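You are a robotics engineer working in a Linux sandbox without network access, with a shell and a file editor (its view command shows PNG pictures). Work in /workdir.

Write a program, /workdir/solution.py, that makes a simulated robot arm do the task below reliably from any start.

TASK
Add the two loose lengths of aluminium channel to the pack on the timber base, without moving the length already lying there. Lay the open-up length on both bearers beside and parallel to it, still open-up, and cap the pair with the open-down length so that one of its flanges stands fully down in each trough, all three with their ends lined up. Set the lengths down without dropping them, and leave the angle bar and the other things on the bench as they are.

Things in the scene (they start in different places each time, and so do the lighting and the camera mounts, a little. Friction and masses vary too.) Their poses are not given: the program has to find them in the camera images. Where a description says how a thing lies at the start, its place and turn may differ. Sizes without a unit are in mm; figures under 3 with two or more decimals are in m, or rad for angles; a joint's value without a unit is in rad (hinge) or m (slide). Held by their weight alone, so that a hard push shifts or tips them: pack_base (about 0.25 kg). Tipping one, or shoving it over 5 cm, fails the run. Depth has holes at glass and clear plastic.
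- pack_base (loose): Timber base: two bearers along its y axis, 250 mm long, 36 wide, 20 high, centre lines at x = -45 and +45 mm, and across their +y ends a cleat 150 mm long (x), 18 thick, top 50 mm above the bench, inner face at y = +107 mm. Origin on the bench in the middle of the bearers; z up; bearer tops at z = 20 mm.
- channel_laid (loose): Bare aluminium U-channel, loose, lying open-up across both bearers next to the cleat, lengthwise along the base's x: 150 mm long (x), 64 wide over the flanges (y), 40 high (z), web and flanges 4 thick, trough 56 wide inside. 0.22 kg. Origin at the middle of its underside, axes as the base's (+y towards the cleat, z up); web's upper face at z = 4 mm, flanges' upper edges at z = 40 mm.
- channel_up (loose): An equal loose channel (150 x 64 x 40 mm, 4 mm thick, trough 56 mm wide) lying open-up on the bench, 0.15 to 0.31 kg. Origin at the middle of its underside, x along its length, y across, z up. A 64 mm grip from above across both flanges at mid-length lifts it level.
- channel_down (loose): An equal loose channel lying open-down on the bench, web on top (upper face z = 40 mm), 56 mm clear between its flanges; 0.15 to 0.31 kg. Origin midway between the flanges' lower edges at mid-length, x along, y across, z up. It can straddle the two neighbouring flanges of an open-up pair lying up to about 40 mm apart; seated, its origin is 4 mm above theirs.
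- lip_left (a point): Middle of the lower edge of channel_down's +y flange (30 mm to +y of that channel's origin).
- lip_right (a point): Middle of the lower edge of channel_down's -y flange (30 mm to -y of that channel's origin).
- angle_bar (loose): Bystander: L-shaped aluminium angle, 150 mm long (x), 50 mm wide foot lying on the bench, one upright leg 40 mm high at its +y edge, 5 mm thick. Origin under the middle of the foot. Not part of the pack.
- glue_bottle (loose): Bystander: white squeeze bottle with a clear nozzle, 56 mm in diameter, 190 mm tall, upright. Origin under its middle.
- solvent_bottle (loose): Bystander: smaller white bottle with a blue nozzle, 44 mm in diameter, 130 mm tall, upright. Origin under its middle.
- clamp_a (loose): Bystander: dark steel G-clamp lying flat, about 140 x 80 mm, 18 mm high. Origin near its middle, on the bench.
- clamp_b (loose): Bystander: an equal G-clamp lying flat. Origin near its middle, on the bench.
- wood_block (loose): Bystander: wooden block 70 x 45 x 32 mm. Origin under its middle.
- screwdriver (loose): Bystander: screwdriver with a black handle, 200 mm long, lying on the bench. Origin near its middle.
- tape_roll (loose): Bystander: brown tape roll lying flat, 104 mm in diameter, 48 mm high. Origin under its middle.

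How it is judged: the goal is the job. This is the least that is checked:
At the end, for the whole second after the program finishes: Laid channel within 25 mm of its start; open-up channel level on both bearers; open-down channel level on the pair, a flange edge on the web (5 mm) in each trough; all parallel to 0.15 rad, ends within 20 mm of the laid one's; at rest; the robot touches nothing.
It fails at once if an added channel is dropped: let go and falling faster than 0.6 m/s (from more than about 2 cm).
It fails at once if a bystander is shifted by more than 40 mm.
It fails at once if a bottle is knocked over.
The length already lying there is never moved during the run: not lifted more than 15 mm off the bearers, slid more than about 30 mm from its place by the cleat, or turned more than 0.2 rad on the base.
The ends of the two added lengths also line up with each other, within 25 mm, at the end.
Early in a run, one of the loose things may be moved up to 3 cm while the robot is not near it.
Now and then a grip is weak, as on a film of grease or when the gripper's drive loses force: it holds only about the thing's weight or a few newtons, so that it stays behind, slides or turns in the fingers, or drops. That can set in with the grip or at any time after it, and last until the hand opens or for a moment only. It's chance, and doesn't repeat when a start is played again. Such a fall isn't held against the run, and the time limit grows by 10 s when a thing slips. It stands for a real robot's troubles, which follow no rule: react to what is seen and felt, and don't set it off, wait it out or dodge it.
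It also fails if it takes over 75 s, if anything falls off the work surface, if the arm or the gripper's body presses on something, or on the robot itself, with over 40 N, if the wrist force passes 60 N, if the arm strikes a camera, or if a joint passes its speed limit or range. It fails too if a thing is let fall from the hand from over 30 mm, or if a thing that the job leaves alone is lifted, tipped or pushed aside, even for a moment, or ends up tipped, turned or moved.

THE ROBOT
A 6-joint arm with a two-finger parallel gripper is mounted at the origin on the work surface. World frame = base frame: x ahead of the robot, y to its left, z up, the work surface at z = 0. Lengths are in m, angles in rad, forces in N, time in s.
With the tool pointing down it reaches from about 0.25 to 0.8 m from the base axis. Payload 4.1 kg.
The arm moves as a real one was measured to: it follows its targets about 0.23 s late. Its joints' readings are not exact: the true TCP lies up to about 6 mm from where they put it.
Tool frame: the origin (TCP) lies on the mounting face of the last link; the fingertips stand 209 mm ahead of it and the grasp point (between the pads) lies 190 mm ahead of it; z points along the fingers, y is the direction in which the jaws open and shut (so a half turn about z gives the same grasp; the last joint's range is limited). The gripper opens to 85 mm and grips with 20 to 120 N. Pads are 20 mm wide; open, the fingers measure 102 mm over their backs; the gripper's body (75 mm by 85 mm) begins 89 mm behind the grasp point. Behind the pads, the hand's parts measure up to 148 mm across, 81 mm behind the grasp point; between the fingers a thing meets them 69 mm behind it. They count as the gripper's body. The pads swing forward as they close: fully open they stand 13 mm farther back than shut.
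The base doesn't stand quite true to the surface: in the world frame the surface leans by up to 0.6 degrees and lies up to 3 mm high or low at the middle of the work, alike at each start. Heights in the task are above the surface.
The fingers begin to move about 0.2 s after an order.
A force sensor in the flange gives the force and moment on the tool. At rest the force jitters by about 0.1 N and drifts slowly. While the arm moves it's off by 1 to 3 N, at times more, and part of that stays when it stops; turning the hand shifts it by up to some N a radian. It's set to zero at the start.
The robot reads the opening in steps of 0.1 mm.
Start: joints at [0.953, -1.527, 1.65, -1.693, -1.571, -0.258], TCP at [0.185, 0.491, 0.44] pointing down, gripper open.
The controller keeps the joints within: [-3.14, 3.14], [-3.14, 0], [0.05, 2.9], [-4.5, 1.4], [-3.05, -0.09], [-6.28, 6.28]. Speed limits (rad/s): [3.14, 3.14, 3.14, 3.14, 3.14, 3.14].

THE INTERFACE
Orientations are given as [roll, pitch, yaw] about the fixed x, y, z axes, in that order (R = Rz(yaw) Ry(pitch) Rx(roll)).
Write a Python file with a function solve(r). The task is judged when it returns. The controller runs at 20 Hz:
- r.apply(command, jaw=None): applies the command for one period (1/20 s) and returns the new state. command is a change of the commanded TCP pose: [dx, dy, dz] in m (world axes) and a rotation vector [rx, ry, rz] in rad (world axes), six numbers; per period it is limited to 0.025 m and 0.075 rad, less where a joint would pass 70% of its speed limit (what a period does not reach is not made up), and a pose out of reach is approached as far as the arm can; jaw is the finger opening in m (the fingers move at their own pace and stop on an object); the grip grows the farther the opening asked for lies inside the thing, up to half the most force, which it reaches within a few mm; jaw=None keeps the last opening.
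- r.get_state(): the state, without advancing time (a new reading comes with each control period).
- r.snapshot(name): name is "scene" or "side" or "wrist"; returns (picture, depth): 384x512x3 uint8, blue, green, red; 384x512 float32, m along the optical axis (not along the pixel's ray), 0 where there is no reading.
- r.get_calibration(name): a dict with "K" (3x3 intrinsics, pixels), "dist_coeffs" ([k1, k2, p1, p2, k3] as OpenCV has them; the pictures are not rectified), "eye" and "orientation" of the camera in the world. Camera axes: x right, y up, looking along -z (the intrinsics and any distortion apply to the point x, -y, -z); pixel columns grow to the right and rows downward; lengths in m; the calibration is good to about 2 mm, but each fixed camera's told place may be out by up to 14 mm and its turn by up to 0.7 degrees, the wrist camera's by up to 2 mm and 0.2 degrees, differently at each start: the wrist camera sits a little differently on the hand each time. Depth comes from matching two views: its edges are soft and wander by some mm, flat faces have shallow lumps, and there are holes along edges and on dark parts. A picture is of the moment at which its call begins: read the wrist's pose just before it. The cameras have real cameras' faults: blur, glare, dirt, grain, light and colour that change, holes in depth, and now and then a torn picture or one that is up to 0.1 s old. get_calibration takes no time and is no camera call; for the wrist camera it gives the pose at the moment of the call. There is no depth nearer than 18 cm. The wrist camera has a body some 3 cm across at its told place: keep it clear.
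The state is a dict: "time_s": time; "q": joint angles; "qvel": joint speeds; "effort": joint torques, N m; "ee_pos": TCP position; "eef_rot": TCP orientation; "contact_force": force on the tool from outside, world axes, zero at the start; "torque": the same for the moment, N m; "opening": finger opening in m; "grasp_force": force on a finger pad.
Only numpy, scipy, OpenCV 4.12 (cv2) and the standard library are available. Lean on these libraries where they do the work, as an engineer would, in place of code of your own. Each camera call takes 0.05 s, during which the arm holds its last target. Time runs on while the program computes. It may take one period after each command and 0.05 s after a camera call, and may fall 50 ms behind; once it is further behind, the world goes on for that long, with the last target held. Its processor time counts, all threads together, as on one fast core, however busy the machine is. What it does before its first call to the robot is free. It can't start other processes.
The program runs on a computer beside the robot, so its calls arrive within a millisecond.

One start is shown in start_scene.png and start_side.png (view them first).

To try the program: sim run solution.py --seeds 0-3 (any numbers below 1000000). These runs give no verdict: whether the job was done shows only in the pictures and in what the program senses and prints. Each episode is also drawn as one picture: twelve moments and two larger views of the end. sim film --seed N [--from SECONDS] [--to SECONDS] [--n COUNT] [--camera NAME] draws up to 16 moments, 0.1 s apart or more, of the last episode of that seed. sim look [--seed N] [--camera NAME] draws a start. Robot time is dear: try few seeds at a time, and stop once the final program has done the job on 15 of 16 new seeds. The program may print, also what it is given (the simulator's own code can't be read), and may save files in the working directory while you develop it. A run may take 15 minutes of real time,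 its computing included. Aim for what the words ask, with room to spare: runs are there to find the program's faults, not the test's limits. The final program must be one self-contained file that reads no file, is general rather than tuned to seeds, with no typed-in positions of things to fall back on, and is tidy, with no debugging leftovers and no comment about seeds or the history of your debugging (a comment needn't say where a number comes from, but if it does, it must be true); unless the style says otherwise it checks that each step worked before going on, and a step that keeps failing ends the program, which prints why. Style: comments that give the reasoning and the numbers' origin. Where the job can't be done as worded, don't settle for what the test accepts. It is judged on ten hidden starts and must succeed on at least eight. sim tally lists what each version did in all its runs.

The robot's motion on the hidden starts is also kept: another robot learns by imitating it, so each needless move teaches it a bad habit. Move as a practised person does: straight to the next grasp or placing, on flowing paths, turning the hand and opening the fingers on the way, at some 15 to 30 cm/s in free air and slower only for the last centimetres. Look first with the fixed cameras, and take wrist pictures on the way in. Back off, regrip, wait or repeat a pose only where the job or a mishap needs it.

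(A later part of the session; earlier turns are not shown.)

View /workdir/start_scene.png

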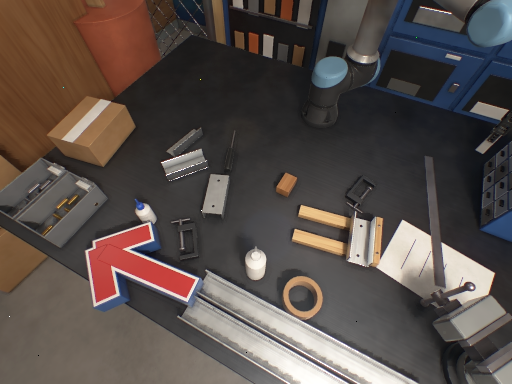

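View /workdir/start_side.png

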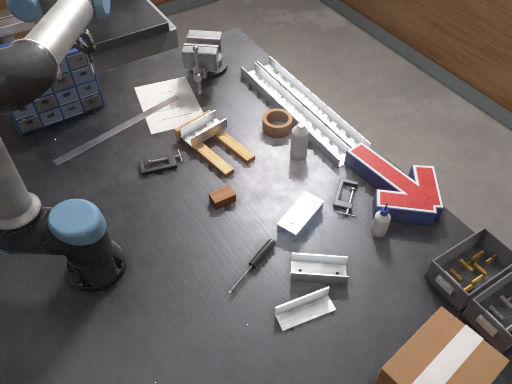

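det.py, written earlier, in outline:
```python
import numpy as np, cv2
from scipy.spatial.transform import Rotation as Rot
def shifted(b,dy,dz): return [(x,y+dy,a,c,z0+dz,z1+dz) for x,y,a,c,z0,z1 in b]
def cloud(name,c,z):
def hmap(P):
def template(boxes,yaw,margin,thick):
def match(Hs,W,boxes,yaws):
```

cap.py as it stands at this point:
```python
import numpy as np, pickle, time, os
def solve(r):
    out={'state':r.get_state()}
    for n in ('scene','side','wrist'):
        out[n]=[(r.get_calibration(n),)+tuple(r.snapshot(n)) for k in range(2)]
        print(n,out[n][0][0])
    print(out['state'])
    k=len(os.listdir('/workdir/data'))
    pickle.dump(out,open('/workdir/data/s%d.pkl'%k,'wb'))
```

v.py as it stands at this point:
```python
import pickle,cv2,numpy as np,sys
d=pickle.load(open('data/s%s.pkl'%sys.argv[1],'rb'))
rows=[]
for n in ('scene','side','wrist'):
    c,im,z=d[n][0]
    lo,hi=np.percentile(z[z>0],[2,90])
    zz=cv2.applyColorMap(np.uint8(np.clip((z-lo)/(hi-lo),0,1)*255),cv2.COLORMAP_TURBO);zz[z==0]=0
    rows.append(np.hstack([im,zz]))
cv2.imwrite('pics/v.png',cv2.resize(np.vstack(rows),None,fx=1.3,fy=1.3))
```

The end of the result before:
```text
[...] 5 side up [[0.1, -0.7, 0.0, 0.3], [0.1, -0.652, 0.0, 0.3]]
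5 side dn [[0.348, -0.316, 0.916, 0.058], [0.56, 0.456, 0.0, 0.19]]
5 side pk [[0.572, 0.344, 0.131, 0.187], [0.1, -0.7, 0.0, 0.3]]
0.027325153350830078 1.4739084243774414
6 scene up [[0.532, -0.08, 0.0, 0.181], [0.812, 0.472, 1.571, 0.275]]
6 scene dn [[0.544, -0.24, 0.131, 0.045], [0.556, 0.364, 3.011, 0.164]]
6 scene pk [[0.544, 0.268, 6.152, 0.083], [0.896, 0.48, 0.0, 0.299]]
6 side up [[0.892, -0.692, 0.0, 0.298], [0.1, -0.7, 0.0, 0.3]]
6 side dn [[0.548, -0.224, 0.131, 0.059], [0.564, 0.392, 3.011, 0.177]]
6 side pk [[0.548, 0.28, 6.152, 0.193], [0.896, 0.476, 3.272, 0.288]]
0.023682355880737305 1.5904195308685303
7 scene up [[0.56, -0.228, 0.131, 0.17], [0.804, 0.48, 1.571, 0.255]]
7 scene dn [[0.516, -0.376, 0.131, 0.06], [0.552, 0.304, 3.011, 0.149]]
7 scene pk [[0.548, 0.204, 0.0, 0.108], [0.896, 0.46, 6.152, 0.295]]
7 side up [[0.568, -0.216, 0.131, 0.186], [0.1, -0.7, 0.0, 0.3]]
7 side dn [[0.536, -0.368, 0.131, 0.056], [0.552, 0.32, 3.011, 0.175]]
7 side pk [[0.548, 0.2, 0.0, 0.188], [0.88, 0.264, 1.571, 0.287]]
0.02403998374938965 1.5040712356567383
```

```bash
cd /workdir; cat > det2.py <<'E'
from det import *
import pickle,time
def tmpl(boxes,yaw,margin=.018):
    ex=max(abs(b[0])+b[2] for b in boxes)+margin; ey=max(abs(b[1])+b[3] for b in boxes)+margin
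    n=int(np.hypot(ex,ey)/CELL)+1
    X,Y=np.mgrid[-n:n+1,-n:n+1]*CELL
    c,s=np.cos(yaw),np.sin(yaw);x=c*X+s*Y;y=-s*X+c*Y
    T=np.zeros_like(x)
    for bx,by,a,b,z0,z1 in boxes:
        T=np.maximum(T,z1*np.clip((a-abs(x-bx))/CELL+.5,0,1)*np.clip((max(b,.006)-abs(y-by))/CELL+.5,0,1))
    return cv2.GaussianBlur(T.astype(np.float32),(0,0),1.5),((abs(x)<ex)&(abs(y)<ey)).astype(np.float32)
def ncc(Hs,W,boxes,yaws):
    best=np.full(Hs.shape,9.,np.float32);by=np.zeros(Hs.shape,np.float32)
    f=lambda a,k: cv2.filter2D(a,-1,k,borderType=cv2.BORDER_CONSTANT)
    for yaw in yaws:
        T,M=tmpl(boxes,yaw)
        n=M.sum();T=(T-(T*M).sum()/n)*M
        v=f(Hs*Hs,M)-f(Hs,M)**2/n
        e=-2*f(Hs,T)/(v+(T*T).sum())
        k=e<best;best[k]=e[k];by[k]=yaw
    X,Y=np.mgrid[:NX,:NY]*CELL;best[np.hypot(X+X0,Y+Y0)>.8]=9
    return best,by
def fill(Hs,W):
    b=lambda a:cv2.GaussianBlur(a,(0,0),2)
    return Hs*W+(1-W)*np.minimum(b(Hs*W)/(b(W)+.05),.01)
for s in range(8):
    d=pickle.load(open('data/s%d.pkl'%s,'rb'))
    for n in('scene','side'):
        c,im,z=d[n][0]
        Hs,W,H=hmap(cloud(n,c,z));Hs=fill(Hs,W)
        for nm,b,ys in(('up',UP,np.arange(24)*np.pi/24),('dn',DOWN,np.arange(24)*np.pi/24),('pk',PACK,np.arange(48)*np.pi/24)):
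            print(s,n,nm,np.round(peaks(*ncc(Hs,W,b,ys),3),3).tolist())
E
OMP_NUM_THREADS=1 python3 det2.py
```

```text
0 scene up [[0.596, -0.308, 2.225, -0.886], [0.564, 0.276, 3.011, -0.536], [0.556, -0.26, 2.225, -0.44]]
0 scene dn [[0.46, -0.06, 1.44, -0.948], [0.568, 0.3, 3.011, -0.747], [0.516, 0.272, 1.44, -0.566]]
0 scene pk [[0.552, 0.204, 6.152, -0.934], [0.372, -0.052, 4.581, -0.747], [0.576, 0.352, 3.011, -0.716]]
0 side up [[0.6, -0.296, 2.225, -0.789], [0.56, 0.28, 2.88, -0.593], [0.308, -0.288, 0.393, -0.486]]
0 side dn [[0.46, -0.052, 1.44, -0.927], [0.564, 0.312, 2.88, -0.672], [0.368, 0.084, 0.0, -0.569]]
0 side pk [[0.548, 0.204, 6.152, -0.887], [0.568, 0.36, 3.011, -0.757], [0.548, -0.064, 1.44, -0.671]]
1 scene up [[0.556, -0.368, 0.0, -0.839], [0.552, 0.292, 3.011, -0.554], [0.572, -0.244, 0.262, -0.509]]
1 scene dn [[0.512, -0.072, 3.011, -0.942], [0.556, 0.316, 0.0, -0.767], [0.604, 0.276, 1.571, -0.566]]
1 scene pk [[0.548, 0.22, 6.152, -0.919], [0.564, 0.368, 3.011, -0.664], [0.488, -0.152, 6.021, -0.661]]
1 side up [[0.568, -0.364, 0.0, -0.88], [0.568, 0.284, 3.011, -0.582], [0.516, -0.364, 0.0, -0.548]]
1 side dn [[0.524, -0.072, 3.011, -0.917], [0.572, 0.32, 0.0, -0.647], [0.464, 0.052, 0.524, -0.554]]
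1 side pk [[0.56, 0.212, 6.152, -0.876], [0.58, 0.36, 3.011, -0.698], [0.54, 0.016, 3.011, -0.658]]
2 scene up [[0.452, -0.476, 2.356, -0.841], [0.508, 0.34, 0.131, -0.573], [0.516, 0.28, 0.131, -0.471]]
2 scene dn [[0.56, -0.076, 1.44, -0.953], [0.504, 0.372, 0.131, -0.786], [0.552, 0.344, 1.702, -0.587]]
2 scene pk [[0.516, 0.272, 0.131, -0.926], [0.504, -0.42, 2.356, -0.712], [0.488, 0.424, 3.403, -0.693]]
2 side up [[0.484, -0.468, 2.356, -0.887], [0.54, 0.348, 0.131, -0.578], [0.52, -0.42, 2.356, -0.456]]
2 side dn [[0.588, -0.06, 1.309, -0.935], [0.532, 0.384, 0.0, -0.675], [0.536, 0.32, 0.0, -0.58]]
2 side pk [[0.544, 0.276, 0.131, -0.849], [0.672, -0.076, 1.44, -0.713], [0.516, 0.424, 3.403, -0.707]]
3 scene up [[0.612, -0.212, 2.88, -0.883], [0.536, 0.244, 0.131, -0.564], [0.62, -0.152, 2.88, -0.532]]
3 scene dn [[0.476, -0.332, 2.487, -0.941], [0.532, 0.268, 0.131, -0.76], [0.58, 0.236, 1.702, -0.57]]
3 scene pk [[0.548, 0.168, 0.131, -0.947], [0.424, -0.404, 5.629, -0.758], [0.524, 0.324, 3.272, -0.743]]
3 side up [[0.596, -0.216, 2.88, -0.822], [0.532, 0.228, 0.262, -0.633], [0.616, -0.16, 2.88, -0.465]]
3 side dn [[0.464, -0.348, 2.487, -0.946], [0.524, 0.264, 0.262, -0.675], [0.452, 0.048, 0.262, -0.639]]
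3 side pk [[0.536, 0.152, 0.131, -0.877], [0.516, 0.304, 3.272, -0.749], [0.42, -0.408, 5.629, -0.703]]
4 scene up [[0.488, -0.42, 0.524, -0.864], [0.552, 0.312, 3.011, -0.53], [0.536, -0.392, 0.524, -0.5]]
4 scene dn [[0.556, 0.008, 0.0, -0.949], [0.556, 0.34, 3.011, -0.761], [0.388, 0.048, 0.654, -0.615]]
4 scene pk [[0.548, 0.244, 6.152, -0.907], [0.58, -0.076, 0.262, -0.62], [0.548, 0.096, 3.272, -0.619]]
4 side up [[0.5, -0.408, 0.524, -0.696], [0.56, 0.312, 0.0, -0.596], [0.48, -0.348, 0.524, -0.474]]
4 side dn [[0.568, 0.008, 0.0, -0.887], [0.56, 0.352, 0.0, -0.694], [0.416, 0.064, 0.654, -0.556]]
4 side pk [[0.548, 0.24, 6.152, -0.857], [0.556, 0.096, 3.272, -0.759], [0.588, -0.064, 0.262, -0.672]]
5 scene up [[0.596, -0.36, 2.618, -0.786], [0.548, 0.404, 0.131, -0.601], [0.48, -0.016, 0.524, -0.508]]
5 scene dn [[0.344, -0.332, 0.916, -0.915], [0.548, 0.44, 0.0, -0.769], [0.496, 0.404, 1.702, -0.54]]
5 scene pk [[0.56, 0.332, 0.131, -0.914], [0.564, 0.268, 0.131, -0.681], [0.284, -0.268, 3.927, -0.666]]
5 side up [[0.604, -0.348, 2.618, -0.819], [0.568, 0.42, 0.131, -0.614], [0.5, 0.012, 0.393, -0.585]]
5 side dn [[0.348, -0.316, 0.916, -0.901], [0.704, 0.224, 1.309, -0.584], [0.572, 0.388, 0.131, -0.583]]
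5 side pk [[0.572, 0.344, 0.131, -0.829], [0.284, -0.252, 3.927, -0.653], [0.576, 0.284, 0.0, -0.648]]
6 scene up [[0.532, -0.08, 0.0, -0.846], [0.548, 0.344, 3.011, -0.592], [0.58, -0.076, 0.0, -0.562]]
6 scene dn [[0.544, -0.24, 0.131, -0.936], [0.552, 0.368, 3.011, -0.723], [0.492, 0.204, 1.44, -0.538]]
6 scene pk [[0.544, 0.268, 6.152, -0.936], [0.552, -0.328, 0.131, -0.652], [0.544, 0.208, 0.0, -0.63]]
6 side up [[0.532, -0.056, 0.131, -0.71], [0.56, 0.356, 0.0, -0.55], [0.48, -0.06, 0.131, -0.469]]
6 side dn [[0.548, -0.224, 0.131, -0.922], [0.56, 0.388, 0.0, -0.675], [0.592, 0.208, 1.44, -0.632]]
6 side pk [[0.548, 0.28, 6.152, -0.847], [0.488, 0.444, 3.796, -0.657], [0.556, -0.296, 0.131, -0.645]]
7 scene up [[0.552, -0.232, 0.131, -0.882], [0.6, -0.224, 0.131, -0.6], [0.544, 0.276, 3.011, -0.545]]
7 scene dn [[0.516, -0.376, 0.131, -0.924], [0.552, 0.304, 3.011, -0.761], [0.396, 0.016, 0.524, -0.602]]
7 scene pk [[0.548, 0.204, 0.0, -0.923], [0.528, -0.464, 0.131, -0.737], [0.556, 0.36, 3.011, -0.73]]
7 side up [[0.576, -0.212, 0.131, -0.85], [0.548, 0.276, 0.0, -0.563], [0.624, -0.204, 0.262, -0.509]]
7 side dn [[0.536, -0.364, 0.131, -0.913], [0.548, 0.312, 0.0, -0.633], [0.452, 0.056, 0.654, -0.6]]
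7 side pk [[0.548, 0.2, 0.0, -0.854], [0.548, 0.356, 3.142, -0.755], [0.488, 0.356, 3.796, -0.637]]
```

```bash
cd /workdir; (sed '/^if __name__/,$d' det.py; sed -n '2,/^for s in range/p' det2.py | sed '$d'; cat <<'E'
import os
def solve(r):
    s=r.get_state();cur=np.r_[s['ee_pos'],s['eef_rot'][2]];log=[];fr=[]
    c=r.get_calibration('scene');im,z=r.snapshot('scene')
    Hs,W,H=hmap(cloud('scene',c,z));Hs=fill(Hs,W)
    T={nm:peaks(*ncc(Hs,W,b,ys),1)[0] for nm,b,ys in(('up',UP,np.arange(24)*np.pi/24),('dn',DOWN,np.arange(24)*np.pi/24),('pk',PACK,np.arange(48)*np.pi/24))}
    def snap(tag,n='wrist'):
        st=r.get_state();c=r.get_calibration(n);fr.append((tag,n,st,c)+tuple(r.snapshot(n)))
    def go(g,dur,tag=None):
        nonlocal cur
        g=np.array(g);g[3]=cur[3]+(g[3]-cur[3]+np.pi/2)%np.pi-np.pi/2;a=cur.copy();n=int(dur*20)
        for k in range(1,n+9):
            u=min(k/n,1);p=a+(g-a)*(10*u**3-15*u**4+6*u**5);d=p-cur;cur=p
            st=r.apply([d[0],d[1],d[2],0,0,d[3]]);log.append((cur.copy(),st))
            if tag and k==n-8: snap(tag+'m')
        if tag: snap(tag)
    for nm in('pk','up','dn'):
        x,y,a,_=T[nm]
        go([x,y,.42,a],3,nm);go([x,y,.35,a],.8,nm);go([x,y,.30,a],.8,nm);go([x,y,.42,a],.8)
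    pickle.dump((T,log,fr),open('/workdir/data/h%d.pkl'%len([f for f in os.listdir('/workdir/data') if f[0]=='h']),'wb'))
E
) > hov.py; sim run hov.py --seeds 0; sim run hov.py --seeds 3
cat > v3.py <<'E'
import pickle,cv2,numpy as np,sys
from det import cloud
T,log,fr=pickle.load(open('data/h%s.pkl'%sys.argv[1],'rb'))
rows=[]
for tag,n,st,c,im,z in fr:
    if tag[-1]=='m':continue
    H=np.zeros(z.shape);H[z>0]=cloud(n,c,z)[:,2]
    zz=cv2.applyColorMap(np.uint8(np.clip((H+.01)/.08,0,1)*255),cv2.COLORMAP_TURBO);zz[z==0]=0
    rows.append(np.vstack([im,zz]))
cv2.imwrite('pics/v.png',np.vstack([np.hstack(rows[0:9:3]),np.hstack(rows[1:9:3])]))
cv2.imwrite('pics/v1.png',np.hstack(rows[2:9:3]))
for p,st in log[:70:3]: print(round(st['time_s'],2),p.round(4),st['ee_pos'].round(4),st['eef_rot'].round(3),st['contact_force'].round(1))
E
python3 v3.py 0
```

View /workdir/pics/v.png

```text
seed 0: ran (24.19 s, 0.94 s of it while the program computed)
  peaks (forces smoothed over 0.04 s; joint_speed as a share of its limit): {'wrist_N': 0.97, 'joint_speed': 0.21}
seed 0 drawn, picture: /workdir/pics/film_9_0.png
1 run
seed 3: ran (23.83 s, 0.58 s of it while the program computed)
  peaks (forces smoothed over 0.04 s; joint_speed as a share of its limit): {'wrist_N': 0.97, 'joint_speed': 0.22}
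seed 3 drawn, picture: /workdir/pics/film_10_3.png
1 run
1.04 [0.1849 0.4914 0.4397 1.211 ] [0.1849 0.4914 0.4397] [-3.142  0.     1.211] [-0.1 -0.1  0.3]
1.19 [0.1858 0.4906 0.4396 1.2074] [0.1849 0.4913 0.4397] [-3.142  0.     1.211] [-0.2 -0.1  0.1]
1.34 [0.1897 0.4876 0.4394 1.1933] [0.1857 0.4907 0.4396] [-3.142  0.     1.208] [-0.1  0.1 -0.2]
1.49 [0.1979 0.4812 0.439  1.1634] [0.1886 0.4885 0.4395] [-3.142  0.     1.197] [-0.2  0.5 -0.3]
1.64 [0.2111 0.4708 0.4382 1.115 ] [0.1951 0.4834 0.4391] [-3.142  0.     1.174] [0.4 0.3 0.6]
1.79 [0.2296 0.4564 0.4373 1.0475] [0.2062 0.4749 0.4385] [-3.142  0.     1.133] [-0.6  0.8 -0.5]
1.94 [0.2531 0.438  0.436  0.9617] [0.2224 0.4624 0.4377] [-3.142  0.     1.075] [ 1.1  0.5 -0.4]
2.09 [0.2809 0.4162 0.4345 0.86  ] [0.2435 0.4461 0.4366] [-3.142  0.     0.998] [ 0.8  0.2 -0.5]
2.24 [0.3121 0.3918 0.4328 0.7459] [0.2693 0.4263 0.4352] [-3.142  0.     0.904] [ 1.6 -0.7  0.2]
2.39 [0.3455 0.3656 0.4311 0.6237] [0.2988 0.4036 0.4336] [-3.142  0.     0.797] [ 1.7 -1.1 -0.8]
2.54 [0.3799 0.3387 0.4292 0.4982] [0.3309 0.3787 0.4319] [-3.142  0.     0.68 ] [ 1.3 -1.3 -0.1]
2.69 [0.4138 0.3122 0.4274 0.3743] [0.3645 0.3526 0.4301] [-3.142  0.     0.557] [ 2.8 -1.9 -0.4]
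2.84 [0.4459 0.2871 0.4257 0.257 ] [0.3982 0.3262 0.4284] [-3.142  0.     0.434] [ 3.9 -2.8 -0.2]
2.99 [0.4749 0.2643 0.4241 0.1507] [0.4307 0.3006 0.4267] [-3.142  0.     0.315] [ 4.2 -4.3 -0.2]
3.14 [0.5    0.2447 0.4228 0.0593] [0.4608 0.2769 0.425 ] [3.142 0.    0.204] [ 4.8 -4.3 -0. ]
3.29 [ 0.5202  0.2289  0.4217 -0.0145] [0.4874 0.2558 0.4236] [3.142 0.    0.107] [ 5.2 -4.7 -0.5]
3.44 [ 0.5351  0.2172  0.4209 -0.0693] [0.5095 0.2381 0.4224] [3.142 0.    0.025] [ 5.  -5.2  0.4]
3.59 [ 0.5449  0.2095  0.4204 -0.1051] [0.5268 0.2242 0.4214] [ 3.142  0.    -0.038] [ 5.2 -5.1 -0.4]
3.79 [ 0.5501  0.2055  0.4201 -0.1241] [0.5411 0.2127 0.4206] [ 3.142  0.    -0.091] [ 5.4 -6.3  0. ]
3.94 [ 0.5519  0.2041  0.42   -0.1304] [0.5472 0.2079 0.4203] [ 3.142  0.    -0.113] [ 4.9 -5.6 -0.7]
4.09 [ 0.552   0.204   0.42   -0.1309] [0.5503 0.2053 0.4201] [ 3.142  0.    -0.125] [ 5.2 -5.6 -0.2]
4.24 [ 0.552   0.204   0.42   -0.1309] [0.5515 0.2044 0.42  ] [ 3.142  0.    -0.129] [ 5.3 -5.9  0.2]
4.39 [ 0.552   0.204   0.42   -0.1309] [0.5519 0.2041 0.42  ] [-3.142  0.    -0.13 ] [ 5.3 -6.  -0.4]
4.59 [ 0.552   0.204   0.4189 -0.1309] [0.552 0.204 0.42 ] [-3.142  0.    -0.131] [ 5.5 -5.8 -0.5]
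```

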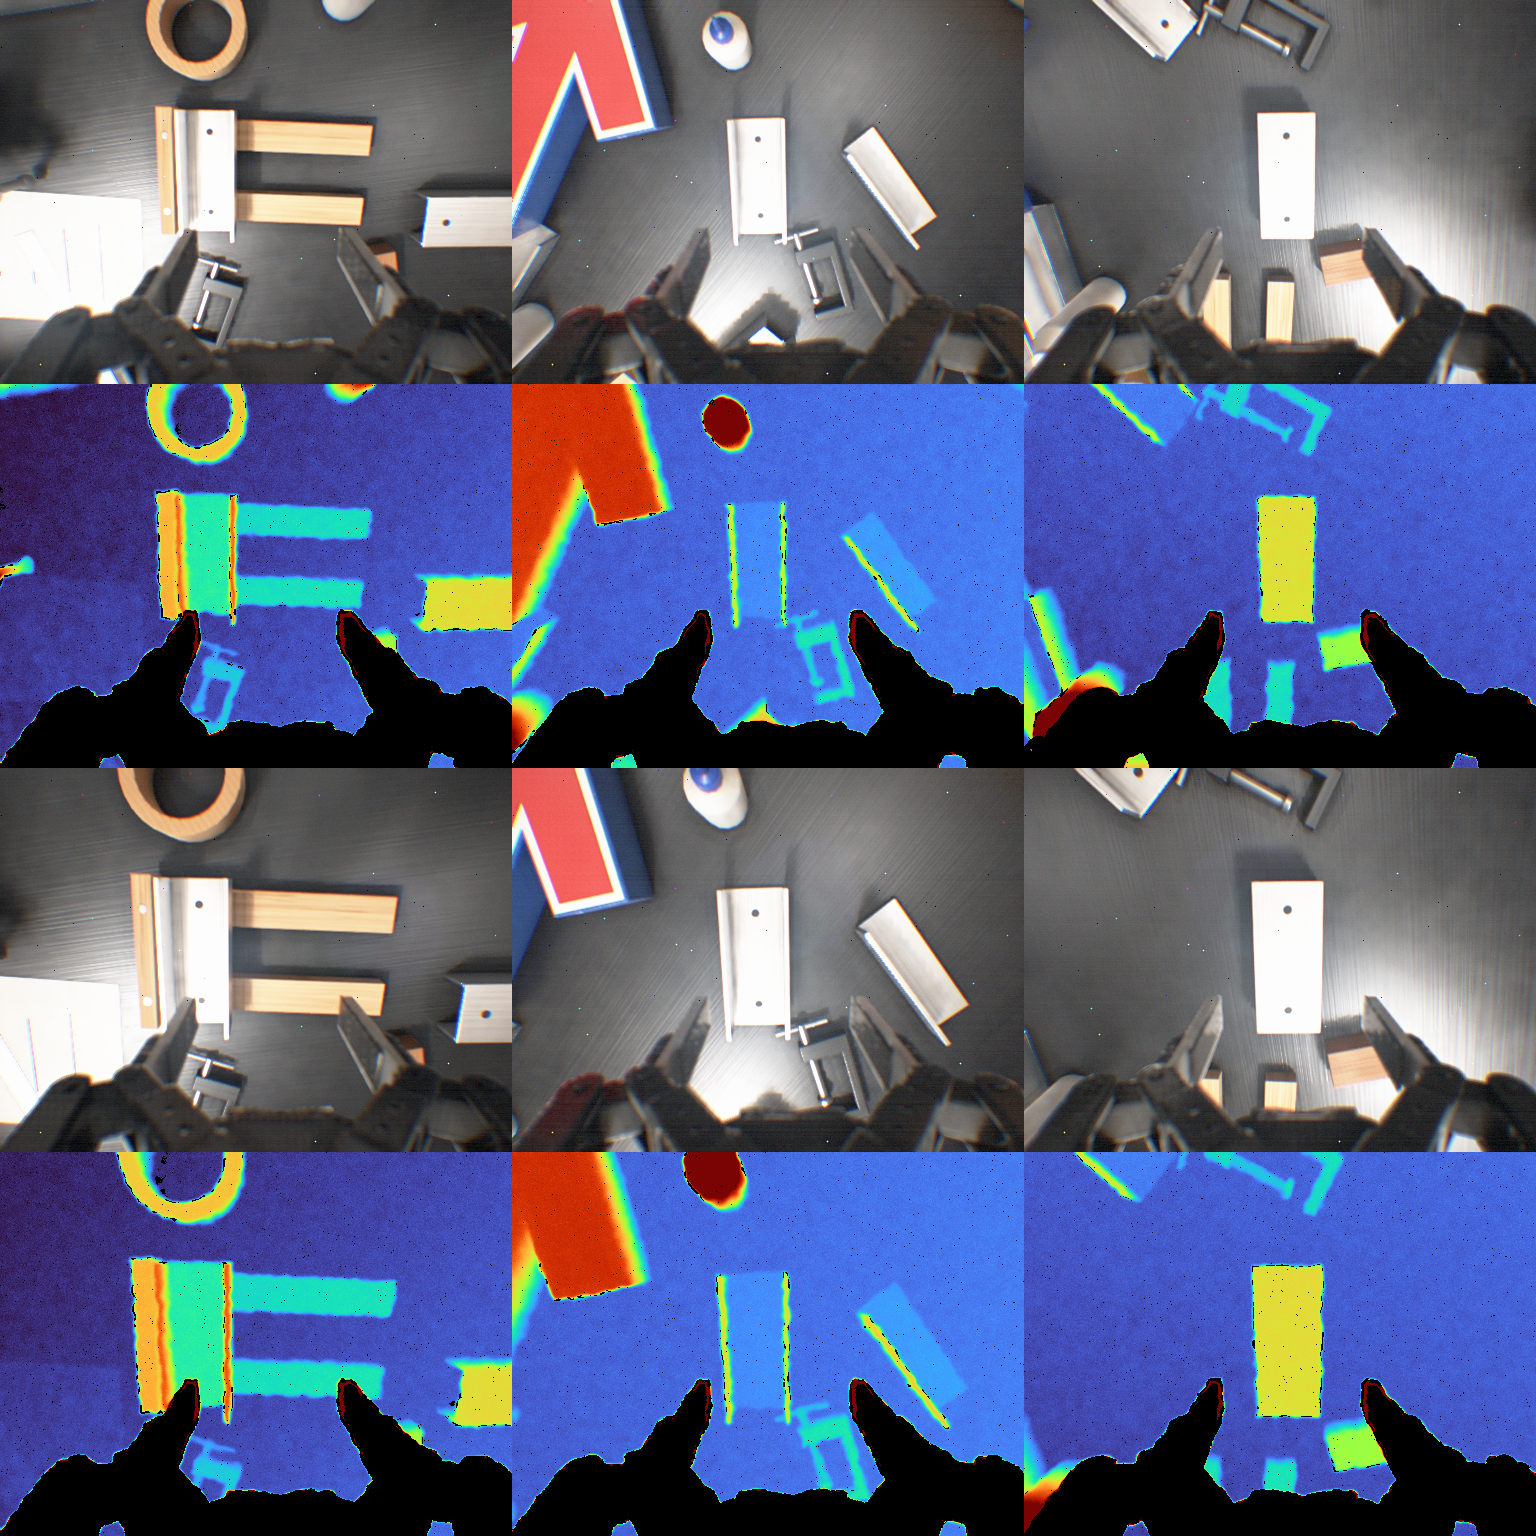

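```bash
cd /workdir; cat > p1.py <<'E'
"""Add two aluminium channels to the pack on the timber base.

The fixed cameras find the parts roughly (height-map correlation). On the way in, the wrist
camera's depth is compared with box models of the parts to get their poses to a millimetre or two.
The hand moves on overlapping smooth strokes, so corrections blend into the motion under way.
"""
import time

import cv2
import numpy as np
from scipy.spatial.transform import Rotation

cv2.setNumThreads(1)  # all threads count against the computing time

# ---------------------------------------------------------------- the parts (task's sizes, m)
LENGTH, WIDTH, HEIGHT, WALL = 0.150, 0.064, 0.040, 0.004
BEARER_TOP = 0.020


def box(x, y, length, width, bottom, top):
    return np.array([[x - length / 2, y - width / 2, bottom], [x + length / 2, y + width / 2, top]])


FLANGES = [box(0, side * (WIDTH - WALL) / 2, LENGTH, WALL, 0, HEIGHT) for side in (-1, 1)]
OPEN_UP = FLANGES + [box(0, 0, LENGTH, WIDTH, 0, WALL)]
OPEN_DOWN = FLANGES + [box(0, 0, LENGTH, WIDTH, HEIGHT - WALL, HEIGHT)]
BASE = [box(x, 0, 0.036, 0.250, 0, BEARER_TOP) for x in (-0.045, 0.045)]
BASE.append(box(0, 0.116, 0.150, 0.018, BEARER_TOP, 0.050))
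# Next to the cleat's inner face (y = 0.107); only a first guess, the wrist camera measures it.
LAID_ON_BASE = np.array([0, 0.107 - WIDTH / 2 - 0.003, BEARER_TOP])
PACK = BASE + [b + LAID_ON_BASE for b in OPEN_UP]


class Failure(Exception):
    """A step that cannot be completed; ends the program."""


# ---------------------------------------------------------------- poses (4x4 matrices)
def pose(x=0.0, y=0.0, z=0.0, yaw=0.0, pitch=0.0, roll=0.0):
    T = np.eye(4)
    T[:3, :3] = Rotation.from_euler("xyz", [roll, pitch, yaw]).as_matrix()
    T[:3, 3] = x, y, z
    return T


def yaw_of(T):
    return np.arctan2(T[1, 0], T[0, 0])


def tilt_of(T):
    return np.arccos(np.clip(T[2, 2], -1, 1))


def into(T, points):
    """World points in the frame T."""
    return (points - T[:3, 3]) @ T[:3, :3]


def half_turns(angle):
    """The angle less whole half turns: a channel, like a grasp, is the same end for end."""
    return (angle + np.pi / 2) % np.pi - np.pi / 2


# ---------------------------------------------------------------- seeing
CELL = 0.004  # height-map cell, about one fixed-camera pixel on the bench


def blur(image, sigma):
    return cv2.GaussianBlur(image, (0, 0), sigma)


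def grow(mask, pixels):
    return cv2.dilate(mask.astype(np.uint8), np.ones((2 * pixels + 1,) * 2, np.uint8)) > 0


class View:
    """One depth picture, sheared so that the bench seen in it is z = 0.

    That takes the bench's lean and most of the camera's mounting error out of all heights.
    """
    pixel_rays = {}

    def __init__(self, name, calibration, depth, hand=None):
        stride = 2 if name == "wrist" else 1  # about 2 mm a pixel is enough at close range
        if name not in View.pixel_rays:
            v, u = np.mgrid[:depth.shape[0]:stride, :depth.shape[1]:stride].astype(np.float32)
            p = cv2.undistortPoints(np.dstack([u, v]).reshape(-1, 1, 2), calibration["K"],
                                    calibration["dist_coeffs"]).reshape(*u.shape, 2)
            View.pixel_rays[name] = np.dstack([p[..., 0], -p[..., 1], -np.ones_like(u)])
        turn = Rotation.from_euler("xyz", calibration["orientation"]).as_matrix()
        self.rays = View.pixel_rays[name] @ turn.T.astype(np.float32)
        self.eye = np.array(calibration["eye"], np.float32)
        self.depth = depth[::stride, ::stride]
        self.points = self.eye + self.rays * self.depth[..., None]
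        self.valid = self.depth > 0
        if hand is not None:
            # Leave out the hand, its load, and the soft edges round them and round large holes.
            p = abs(into(hand, self.points))
            own = self.valid & (p[..., 0] < 0.085) & (p[..., 1] < 0.06) & (p[..., 2] < 0.222)
            holes = grow(~grow(self.valid, 2), 2)
            self.valid &= ~grow(own | holes, 3)
        self.plane = self.fit_bench()
        for a in (self.rays, self.eye, self.points):
            a[..., 2] -= a[..., :2] @ self.plane[:2]
        self.eye[2] -= self.plane[2]
        self.points[..., 2] -= self.plane[2]

    def fit_bench(self):
        p = self.points[self.valid][::5]
        p = p[(abs(p[:, 2]) < 0.04) & (np.hypot(p[:, 0], p[:, 1]) < 0.85)].astype(float)
        if len(p) < 200:
            return np.zeros(3, np.float32)
        A = np.c_[p[:, :2], np.ones(len(p))]
        error = p[:, 2] - np.percentile(p[:, 2], 35)  # everything else stands above the bench
        for band in (0.010, 0.006, 0.004, 0.003):
            near = abs(error) < max(band, np.percentile(abs(error), 20))
            plane = np.linalg.lstsq(A[near], p[near, 2], rcond=None)[0]
            error = p[:, 2] - A @ plane
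        return plane.astype(np.float32)

    def bench_at(self, T):
        """World height of the bench under T."""
        return float(self.plane @ [T[0, 3], T[1, 3], 1])

    def height_map(self, corner, shape):
        """Heights on a grid from `corner`, and how well each cell was seen (0 to 1)."""
        p = self.points[self.valid]
        ij = np.round((p[:, :2] - corner) / CELL).astype(int)
        keep = (ij >= 0).all(1) & (ij < shape).all(1) & (p[:, 2] > -0.02) & (p[:, 2] < 0.2)
        top = np.full(shape, -1, np.float32)
        np.maximum.at(top, tuple(ij[keep].T), p[keep, 2])
        hit = (top > -1).astype(np.float32)
        cover = blur(hit, 0.7)
        height = blur(np.clip(top, 0, 0.07) * hit, 0.7) / np.maximum(cover, 1e-3)
        seen = np.minimum(2 * cover, 1)
        return height * seen, seen

    def tall_points(self):
        """Plan positions of things too tall to carry a channel over (bottles, the vice)."""
        z = self.points[..., 2]
        tall = self.valid & (z > 0.075) & (z < 0.2)
        tall = ~grow(~tall, 1)  # drops stray pixels
        return np.unique(np.round(self.points[tall][:, :2], 2), axis=0)


class Template:
    """A part's softened height map at every 7.5 degrees of turn, for finding it in a View."""
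    MARGIN = 0.018  # bare bench expected round the part

    def __init__(self, boxes, period):
        self.period = period
        self.yaws = np.arange(0, period - 1e-6, np.pi / 24)
        extent = np.abs(boxes).max((0, 1))[:2] + self.MARGIN
        self.radius = int(np.hypot(*extent) / CELL) + 1
        gx, gy = np.mgrid[-self.radius:self.radius + 1, -self.radius:self.radius + 1] * CELL
        self.maps = []
        for yaw in self.yaws:
            x, y = np.cos(yaw) * gx + np.sin(yaw) * gy, np.cos(yaw) * gy - np.sin(yaw) * gx
            height = np.zeros_like(x)
            for low, high in boxes:
                # The depth cameras smear a 4 mm flange to about 12 mm.
                middle, half = (low + high) / 2, np.maximum((high - low) / 2, 0.006)
                inside = (np.clip((half[0] - abs(x - middle[0])) / CELL + 0.5, 0, 1)
                          * np.clip((half[1] - abs(y - middle[1])) / CELL + 0.5, 0, 1))
                height = np.maximum(height, high[2] * inside)
            mask = ((abs(x) < extent[0]) & (abs(y) < extent[1])).astype(np.float32)
            self.maps.append((blur(height.astype(np.float32), 1.5) * mask, mask))

    def scores(self, height, seen, k):
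        """Likeness (1 = same shape and height) at turn k, over the cells that were seen."""
        shape, mask = self.maps[k]

        def total(image, kernel):
            return cv2.filter2D(image, -1, kernel, borderType=cv2.BORDER_CONSTANT)

        weighted = seen * height
        n = total(seen, mask) + 1
        h, t = total(weighted, mask), total(seen, shape)
        together = total(weighted, shape) - h * t / n
        spread = total(weighted * height, mask) - h * h / n + total(seen, shape * shape) - t * t / n
        # The last term marks down places where little of the part would have been seen.
        return 2 * together / (spread + 0.1 * mask.sum() * shape[mask > 0].var())


def cast(boxes, T, eye, rays):
    """Depth at which each ray (3 x rows x columns) first meets the boxes placed at T."""
    origin = into(T, eye).astype(np.float32)
    inverse = 1 / (np.tensordot(T[:3, :3].T.astype(np.float32), rays, 1) + 1e-9)
    depth = np.full(rays.shape[1:], np.inf, np.float32)
    for corners in boxes:
        a, b = (corners.astype(np.float32) - origin)[:, :, None, None] * inverse
        enter, leave = np.minimum(a, b).max(0), np.maximum(a, b).min(0)
        np.minimum(depth, enter, out=depth, where=enter < leave)
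    return depth


# Trial steps of the fit along x, y, z, yaw, pitch and roll: each moves an edge by about a pixel.
STEPS = np.array([0.002, 0.002, 0.002, 0.03, 0.03, 0.05])
FLAT, FREE = (0, 1, 3), (0, 1, 2, 3, 4, 5)


def fit(view, boxes, T, others=(), axes=FLAT, pause=lambda: None):
    """Adjust T until the boxes' drawn depth matches the view (Gauss-Newton, coarse to fine).

    `others` are (boxes, pose) of parts nearby. Returns the pose and the share of the part's
    pixels that agree with the picture.
    """
    extent = np.abs(boxes).max((0, 1))
    near = view.valid & (abs(into(T, view.points)[..., :2]) < extent[:2] + 0.02).all(-1)
    if near.sum() < 300:
        return T, 0.0
    x, y, w, h = cv2.boundingRect(near.astype(np.uint8))
    window = np.s_[y:y + h, x:x + w]
    rays = np.ascontiguousarray(view.rays[window].transpose(2, 0, 1))
    depth, near = view.depth[window], near[window].astype(np.float32)
    behind = -view.eye[2] / np.minimum(rays[2], -0.1)
    for other in others:
        behind = np.minimum(behind, cast(*other, view.eye, rays))

    def draw(T):
        pause()
        return np.minimum(behind, cast(boxes, T, view.eye, rays))

    for sigma in (4, 4, 2.5, 2.5, 1.5, 1.5):
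        drawn = draw(T)
        error = blur(np.clip(depth - drawn, -0.06, 0.06) * near, sigma).ravel()
        moves = np.diag(STEPS)[list(axes)]
        J = np.array([blur((draw(T @ pose(*m)) - draw(T @ pose(*-m))) * near / 2, sigma).ravel()
                      for m in moves])
        weighted = J / (1 + (error / 0.010) ** 2)  # neighbours not in the model count for little
        normal = weighted @ J.T
        step = np.linalg.solve(normal + np.eye(len(J)) * (1e-3 * normal.trace() + 1e-9),
                               weighted @ error)
        T = T @ pose(*(np.clip(step, -4, 4) @ moves))
    drawn = draw(T)
    part = (drawn < behind) & (near > 0)
    # Edges are soft and wander: a pixel agrees if it lies within the depths drawn round it.
    around = np.ones((3, 3), np.uint8)
    agrees = (depth > cv2.erode(drawn, around) - 0.003) & (depth < cv2.dilate(drawn, around) + 0.003)
    return T, (float(agrees[part].mean()) if part.sum() > 150 else 0.0)


def search(view, template, guess, reach, turn, pause=lambda: None):
    """Best match of the template within `reach` and `turn` of the guess: (pose, score)."""
    n = int(reach / CELL)
    corner = guess[:2, 3] - (n + template.radius) * CELL
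    height, seen = view.height_map(corner, (2 * (n + template.radius) + 1,) * 2)
    inner = np.s_[template.radius:-template.radius, template.radius:-template.radius]
    best = guess, -1.0
    for k, yaw in enumerate(template.yaws):
        change = (yaw - yaw_of(guess) + template.period / 2) % template.period - template.period / 2
        if abs(change) <= turn:
            pause()
            _, score, _, (j, i) = cv2.minMaxLoc(template.scores(height, seen, k)[inner])
            if score > best[1]:
                x, y = guess[:2, 3] + (np.array([i, j]) - n) * CELL
                best = pose(x, y, 0, yaw_of(guess) + change), score
    return best
E
cat > t1.py <<'E'
from p1 import *
import pickle
def hand(st):
    T=np.eye(4);T[:3,:3]=Rotation.from_euler('xyz',st['eef_rot']).as_matrix();T[:3,3]=st['ee_pos'];return T
TP={'up':(OPEN_UP,Template(OPEN_UP,np.pi)),'dn':(OPEN_DOWN,Template(OPEN_DOWN,np.pi)),'pk':(PACK,Template(PACK,2*np.pi))}
f=lambda T:np.r_[T[:3,3]*1000,Rotation.from_matrix(T[:3,:3]).as_euler('xyz')[::-1]].round(3).tolist()
if __name__=='__main__':
  for h in (0,1):
    G,log,fr=pickle.load(open('data/h%d.pkl'%h,'rb'))
    for tag,n,st,c,im,z in fr:
        t0=time.process_time()
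        v=View(n,c,z,hand(st));b,tp=TP[tag[:2]];g=G[tag[:2]];t1=time.process_time()
        T,sc=search(v,tp,pose(g[0]+.02,g[1]-.02,0,g[2]),.06,.35);t2=time.process_time()
        T,q=fit(v,b,T);t3=time.process_time()
        print(tag.ljust(4),st['ee_pos'][2].round(3),np.round(f(T),3)[[0,1,3]],'sc %.2f q %.2f bench %.1f'%(sc,q,v.bench_at(T)*1e3),v.plane[:2].round(4),np.round(np.diff([t0,t1,t2,t3])*1e3))
        if tag=='pk':
            B,q=fit(v,BASE,T,[(OPEN_UP,T@pose(*LAID_ON_BASE))]);L,q2=fit(v,OPEN_UP,T@pose(*LAID_ON_BASE),[(BASE,B)]);print('      laid',f(np.linalg.inv(B)@L),q,q2)
        elif tag[-1]!='m': T,q=fit(v,b,T,axes=FREE);print('      free',f(T),q)
E
export OMP_NUM_THREADS=1 OPENBLAS_NUM_THREADS=1; python3 t1.py
```

```text
pkm  0.421 [ 5.52212e+02  1.98119e+02 -1.62000e-01] sc 0.89 q 0.97 bench -5.0 [-0.0106 -0.0083] [19. 69. 32.]
pk   0.42 [ 5.51847e+02  1.97736e+02 -1.64000e-01] sc 0.90 q 0.98 bench -4.6 [-0.0101 -0.0079] [ 9. 68. 26.]
      laid [-1.881, 68.514, 20.0, 0.019, 0.0, 0.0] 0.9880763116057234 0.9712313003452244
pkm  0.411 [ 5.51814e+02  1.97642e+02 -1.64000e-01] sc 0.90 q 0.98 bench -4.6 [-0.0103 -0.0079] [ 9. 69. 25.]
pk   0.35 [ 5.52173e+02  1.97712e+02 -1.62000e-01] sc 0.88 q 0.98 bench -4.3 [-0.0108 -0.008 ] [ 9. 71. 37.]
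      laid [-1.955, 68.26, 20.0, 0.018, 0.0, 0.0] 0.9834898946769143 0.9916036943744753
pkm  0.343 [ 5.51979e+02  1.98032e+02 -1.62000e-01] sc 0.87 q 0.98 bench -4.3 [-0.0107 -0.0079] [ 8. 66. 37.]
pk   0.3 [ 5.52116e+02  1.97641e+02 -1.61000e-01] sc 0.86 q 0.98 bench -4.0 [-0.0106 -0.008 ] [ 9. 72. 49.]
      laid [-1.758, 68.491, 20.0, 0.016, 0.0, 0.0] 0.9925569176882661 0.9912772585669782
upm  0.42 [ 606.474 -289.932    2.256] sc 0.83 q 1.00 bench -0.2 [-0.0067 -0.0037] [ 6. 29. 10.]
up   0.42 [ 606.674 -289.602    2.248] sc 0.84 q 1.00 bench 0.1 [-0.0062 -0.0036] [ 6. 29.  9.]
      free [606.276, -289.849, 0.068, 2.248, -0.002, 0.014] 0.9968132568514978
upm  0.411 [ 605.883 -288.304    2.253] sc 0.82 q 1.00 bench 0.1 [-0.0064 -0.0035] [ 6. 29.  9.]
up   0.35 [ 606.353 -289.409    2.252] sc 0.82 q 1.00 bench 0.4 [-0.0064 -0.0036] [ 5. 29.  9.]
      free [605.43, -290.16, -0.09, 2.248, 0.003, 0.04] 0.9938080495356038
upm  0.343 [ 606.84  -289.865    2.25 ] sc 0.82 q 1.00 bench 0.4 [-0.0069 -0.0033] [ 5. 28.  9.]
up   0.3 [ 606.916 -290.265    2.253] sc 0.81 q 1.00 bench 0.8 [-0.0073 -0.0032] [ 5. 30. 11.]
      free [607.028, -290.334, -0.176, 2.253, 0.007, -0.002] 0.9971689210443536
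dnm  0.42 [459.756 -58.347   1.456] sc 0.91 q 0.99 bench -2.4 [-0.0053 -0.0066] [ 7. 30.  9.]
dn   0.42 [460.198 -58.592   1.448] sc 0.91 q 1.00 bench -2.5 [-0.005  -0.0071] [ 6. 30.  9.]
      free [460.106, -59.198, 0.225, 1.446, -0.011, 0.0] 0.9945945945945946
dnm  0.411 [459.821 -58.924   1.448] sc 0.92 q 0.99 bench -2.6 [-0.0052 -0.007 ] [ 6. 31.  9.]
dn   0.35 [459.708 -58.666   1.454] sc 0.92 q 1.00 bench -2.2 [-0.0051 -0.0071] [ 6. 31. 10.]
      free [459.012, -58.743, 0.226, 1.457, 0.0, 0.021] 0.9951298701298701
dnm  0.343 [459.625 -58.598   1.454] sc 0.91 q 0.99 bench -2.2 [-0.0053 -0.0071] [ 7. 32. 12.]
dn   0.3 [459.83  -59.369   1.456] sc 0.92 q 1.00 bench -1.8 [-0.0053 -0.007 ] [ 6. 33. 14.]
      free [460.221, -59.344, 0.129, 1.456, -0.002, -0.013] 0.9959977129788451
pkm  0.421 [ 5.49077e+02  2.08971e+02 -7.90000e-02] sc 0.88 q 0.96 bench -2.1 [-0.011  -0.0096] [11. 54. 20.]
pk   0.42 [ 5.49130e+02  2.08661e+02 -7.80000e-02] sc 0.88 q 0.98 bench -1.8 [-0.0107 -0.009 ] [ 6. 50. 19.]
      laid [0.976, 68.659, 20.0, -0.008, 0.0, 0.0] 0.9907704654895666 0.9959723820483314
pkm  0.411 [ 5.48818e+02  2.08602e+02 -7.60000e-02] sc 0.89 q 0.97 bench -1.9 [-0.0114 -0.0092] [ 6. 48. 18.]
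pk   0.35 [ 5.49196e+02  2.08325e+02 -7.70000e-02] sc 0.87 q 0.97 bench -1.9 [-0.0116 -0.0092] [ 6. 46. 23.]
      laid [0.821, 68.611, 20.0, -0.011, 0.0, 0.0] 0.9849045855881515 0.9932346723044397
pkm  0.343 [ 5.49203e+02  2.08266e+02 -7.60000e-02] sc 0.87 q 0.97 bench -2.0 [-0.0116 -0.0092] [ 6. 48. 25.]
pk   0.3 [ 5.49307e+02  2.08137e+02 -7.80000e-02] sc 0.86 q 0.97 bench -1.9 [-0.0118 -0.0092] [ 5. 49. 33.]
      laid [0.627, 69.102, 20.0, -0.011, 0.0, 0.0] 0.9902173913043478 0.9914502849905004
upm  0.42 [ 5.33205e+02 -3.62614e+02  4.60000e-02] sc 0.80 q 0.99 bench 3.6 [-0.01   -0.0045] [ 5. 30.  9.]
up   0.42 [ 5.33227e+02 -3.62488e+02  3.10000e-02] sc 0.82 q 1.00 bench 3.9 [-0.0096 -0.0045] [ 5. 31. 10.]
      free [534.302, -364.084, -0.001, 0.032, -0.001, -0.054] 0.9974293059125964
upm  0.411 [ 5.32769e+02 -3.62615e+02  2.90000e-02] sc 0.80 q 1.00 bench 3.8 [-0.0095 -0.0044] [ 6. 30. 10.]
up   0.35 [ 5.32937e+02 -3.62720e+02  3.00000e-02] sc 0.81 q 1.00 bench 3.8 [-0.0098 -0.0043] [ 6. 31.  9.]
      free [533.174, -362.658, -0.085, 0.03, 0.005, 0.002] 0.9995553579368608
upm  0.343 [ 5.33520e+02 -3.62776e+02  3.00000e-02] sc 0.82 q 1.00 bench 3.7 [-0.0101 -0.0041] [ 6. 32. 11.]
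up   0.3 [ 5.34476e+02 -3.62875e+02  2.80000e-02] sc 0.83 q 0.99 bench 3.8 [-0.0104 -0.0041] [ 7. 29. 10.]
      free [534.252, -362.933, -0.065, 0.029, 0.001, -0.002] 0.9888499522140809
dnm  0.42 [510.993 -69.925   3.017] sc 0.92 q 0.99 bench 0.6 [-0.0104 -0.0066] [ 6. 30.  9.]
dn   0.42 [510.548 -69.724   3.017] sc 0.92 q 0.99 bench 0.6 [-0.0102 -0.0067] [ 6. 30.  9.]
      free [510.158, -69.541, -0.565, 3.014, 0.012, -0.002] 0.9940546967895363
dnm  0.411 [510.278 -69.777   3.009] sc 0.92 q 0.98 bench 0.5 [-0.0105 -0.0066] [ 6. 29.  9.]
dn   0.35 [510.911 -69.943   3.015] sc 0.91 q 0.99 bench 0.5 [-0.0102 -0.0067] [ 6. 30. 10.]
      free [510.681, -69.444, -0.3, 3.016, -0.003, -0.013] 0.992820103709613
dnm  0.343 [511.    -69.945   3.015] sc 0.91 q 0.99 bench 0.4 [-0.0106 -0.0066] [ 6. 29. 10.]
dn   0.3 [511.153 -69.916   3.008] sc 0.91 q 0.99 bench 0.4 [-0.0102 -0.0068] [ 6. 30. 11.]
      free [511.124, -70.105, -0.409, 3.009, 0.001, 0.005] 0.9957289293849658
```

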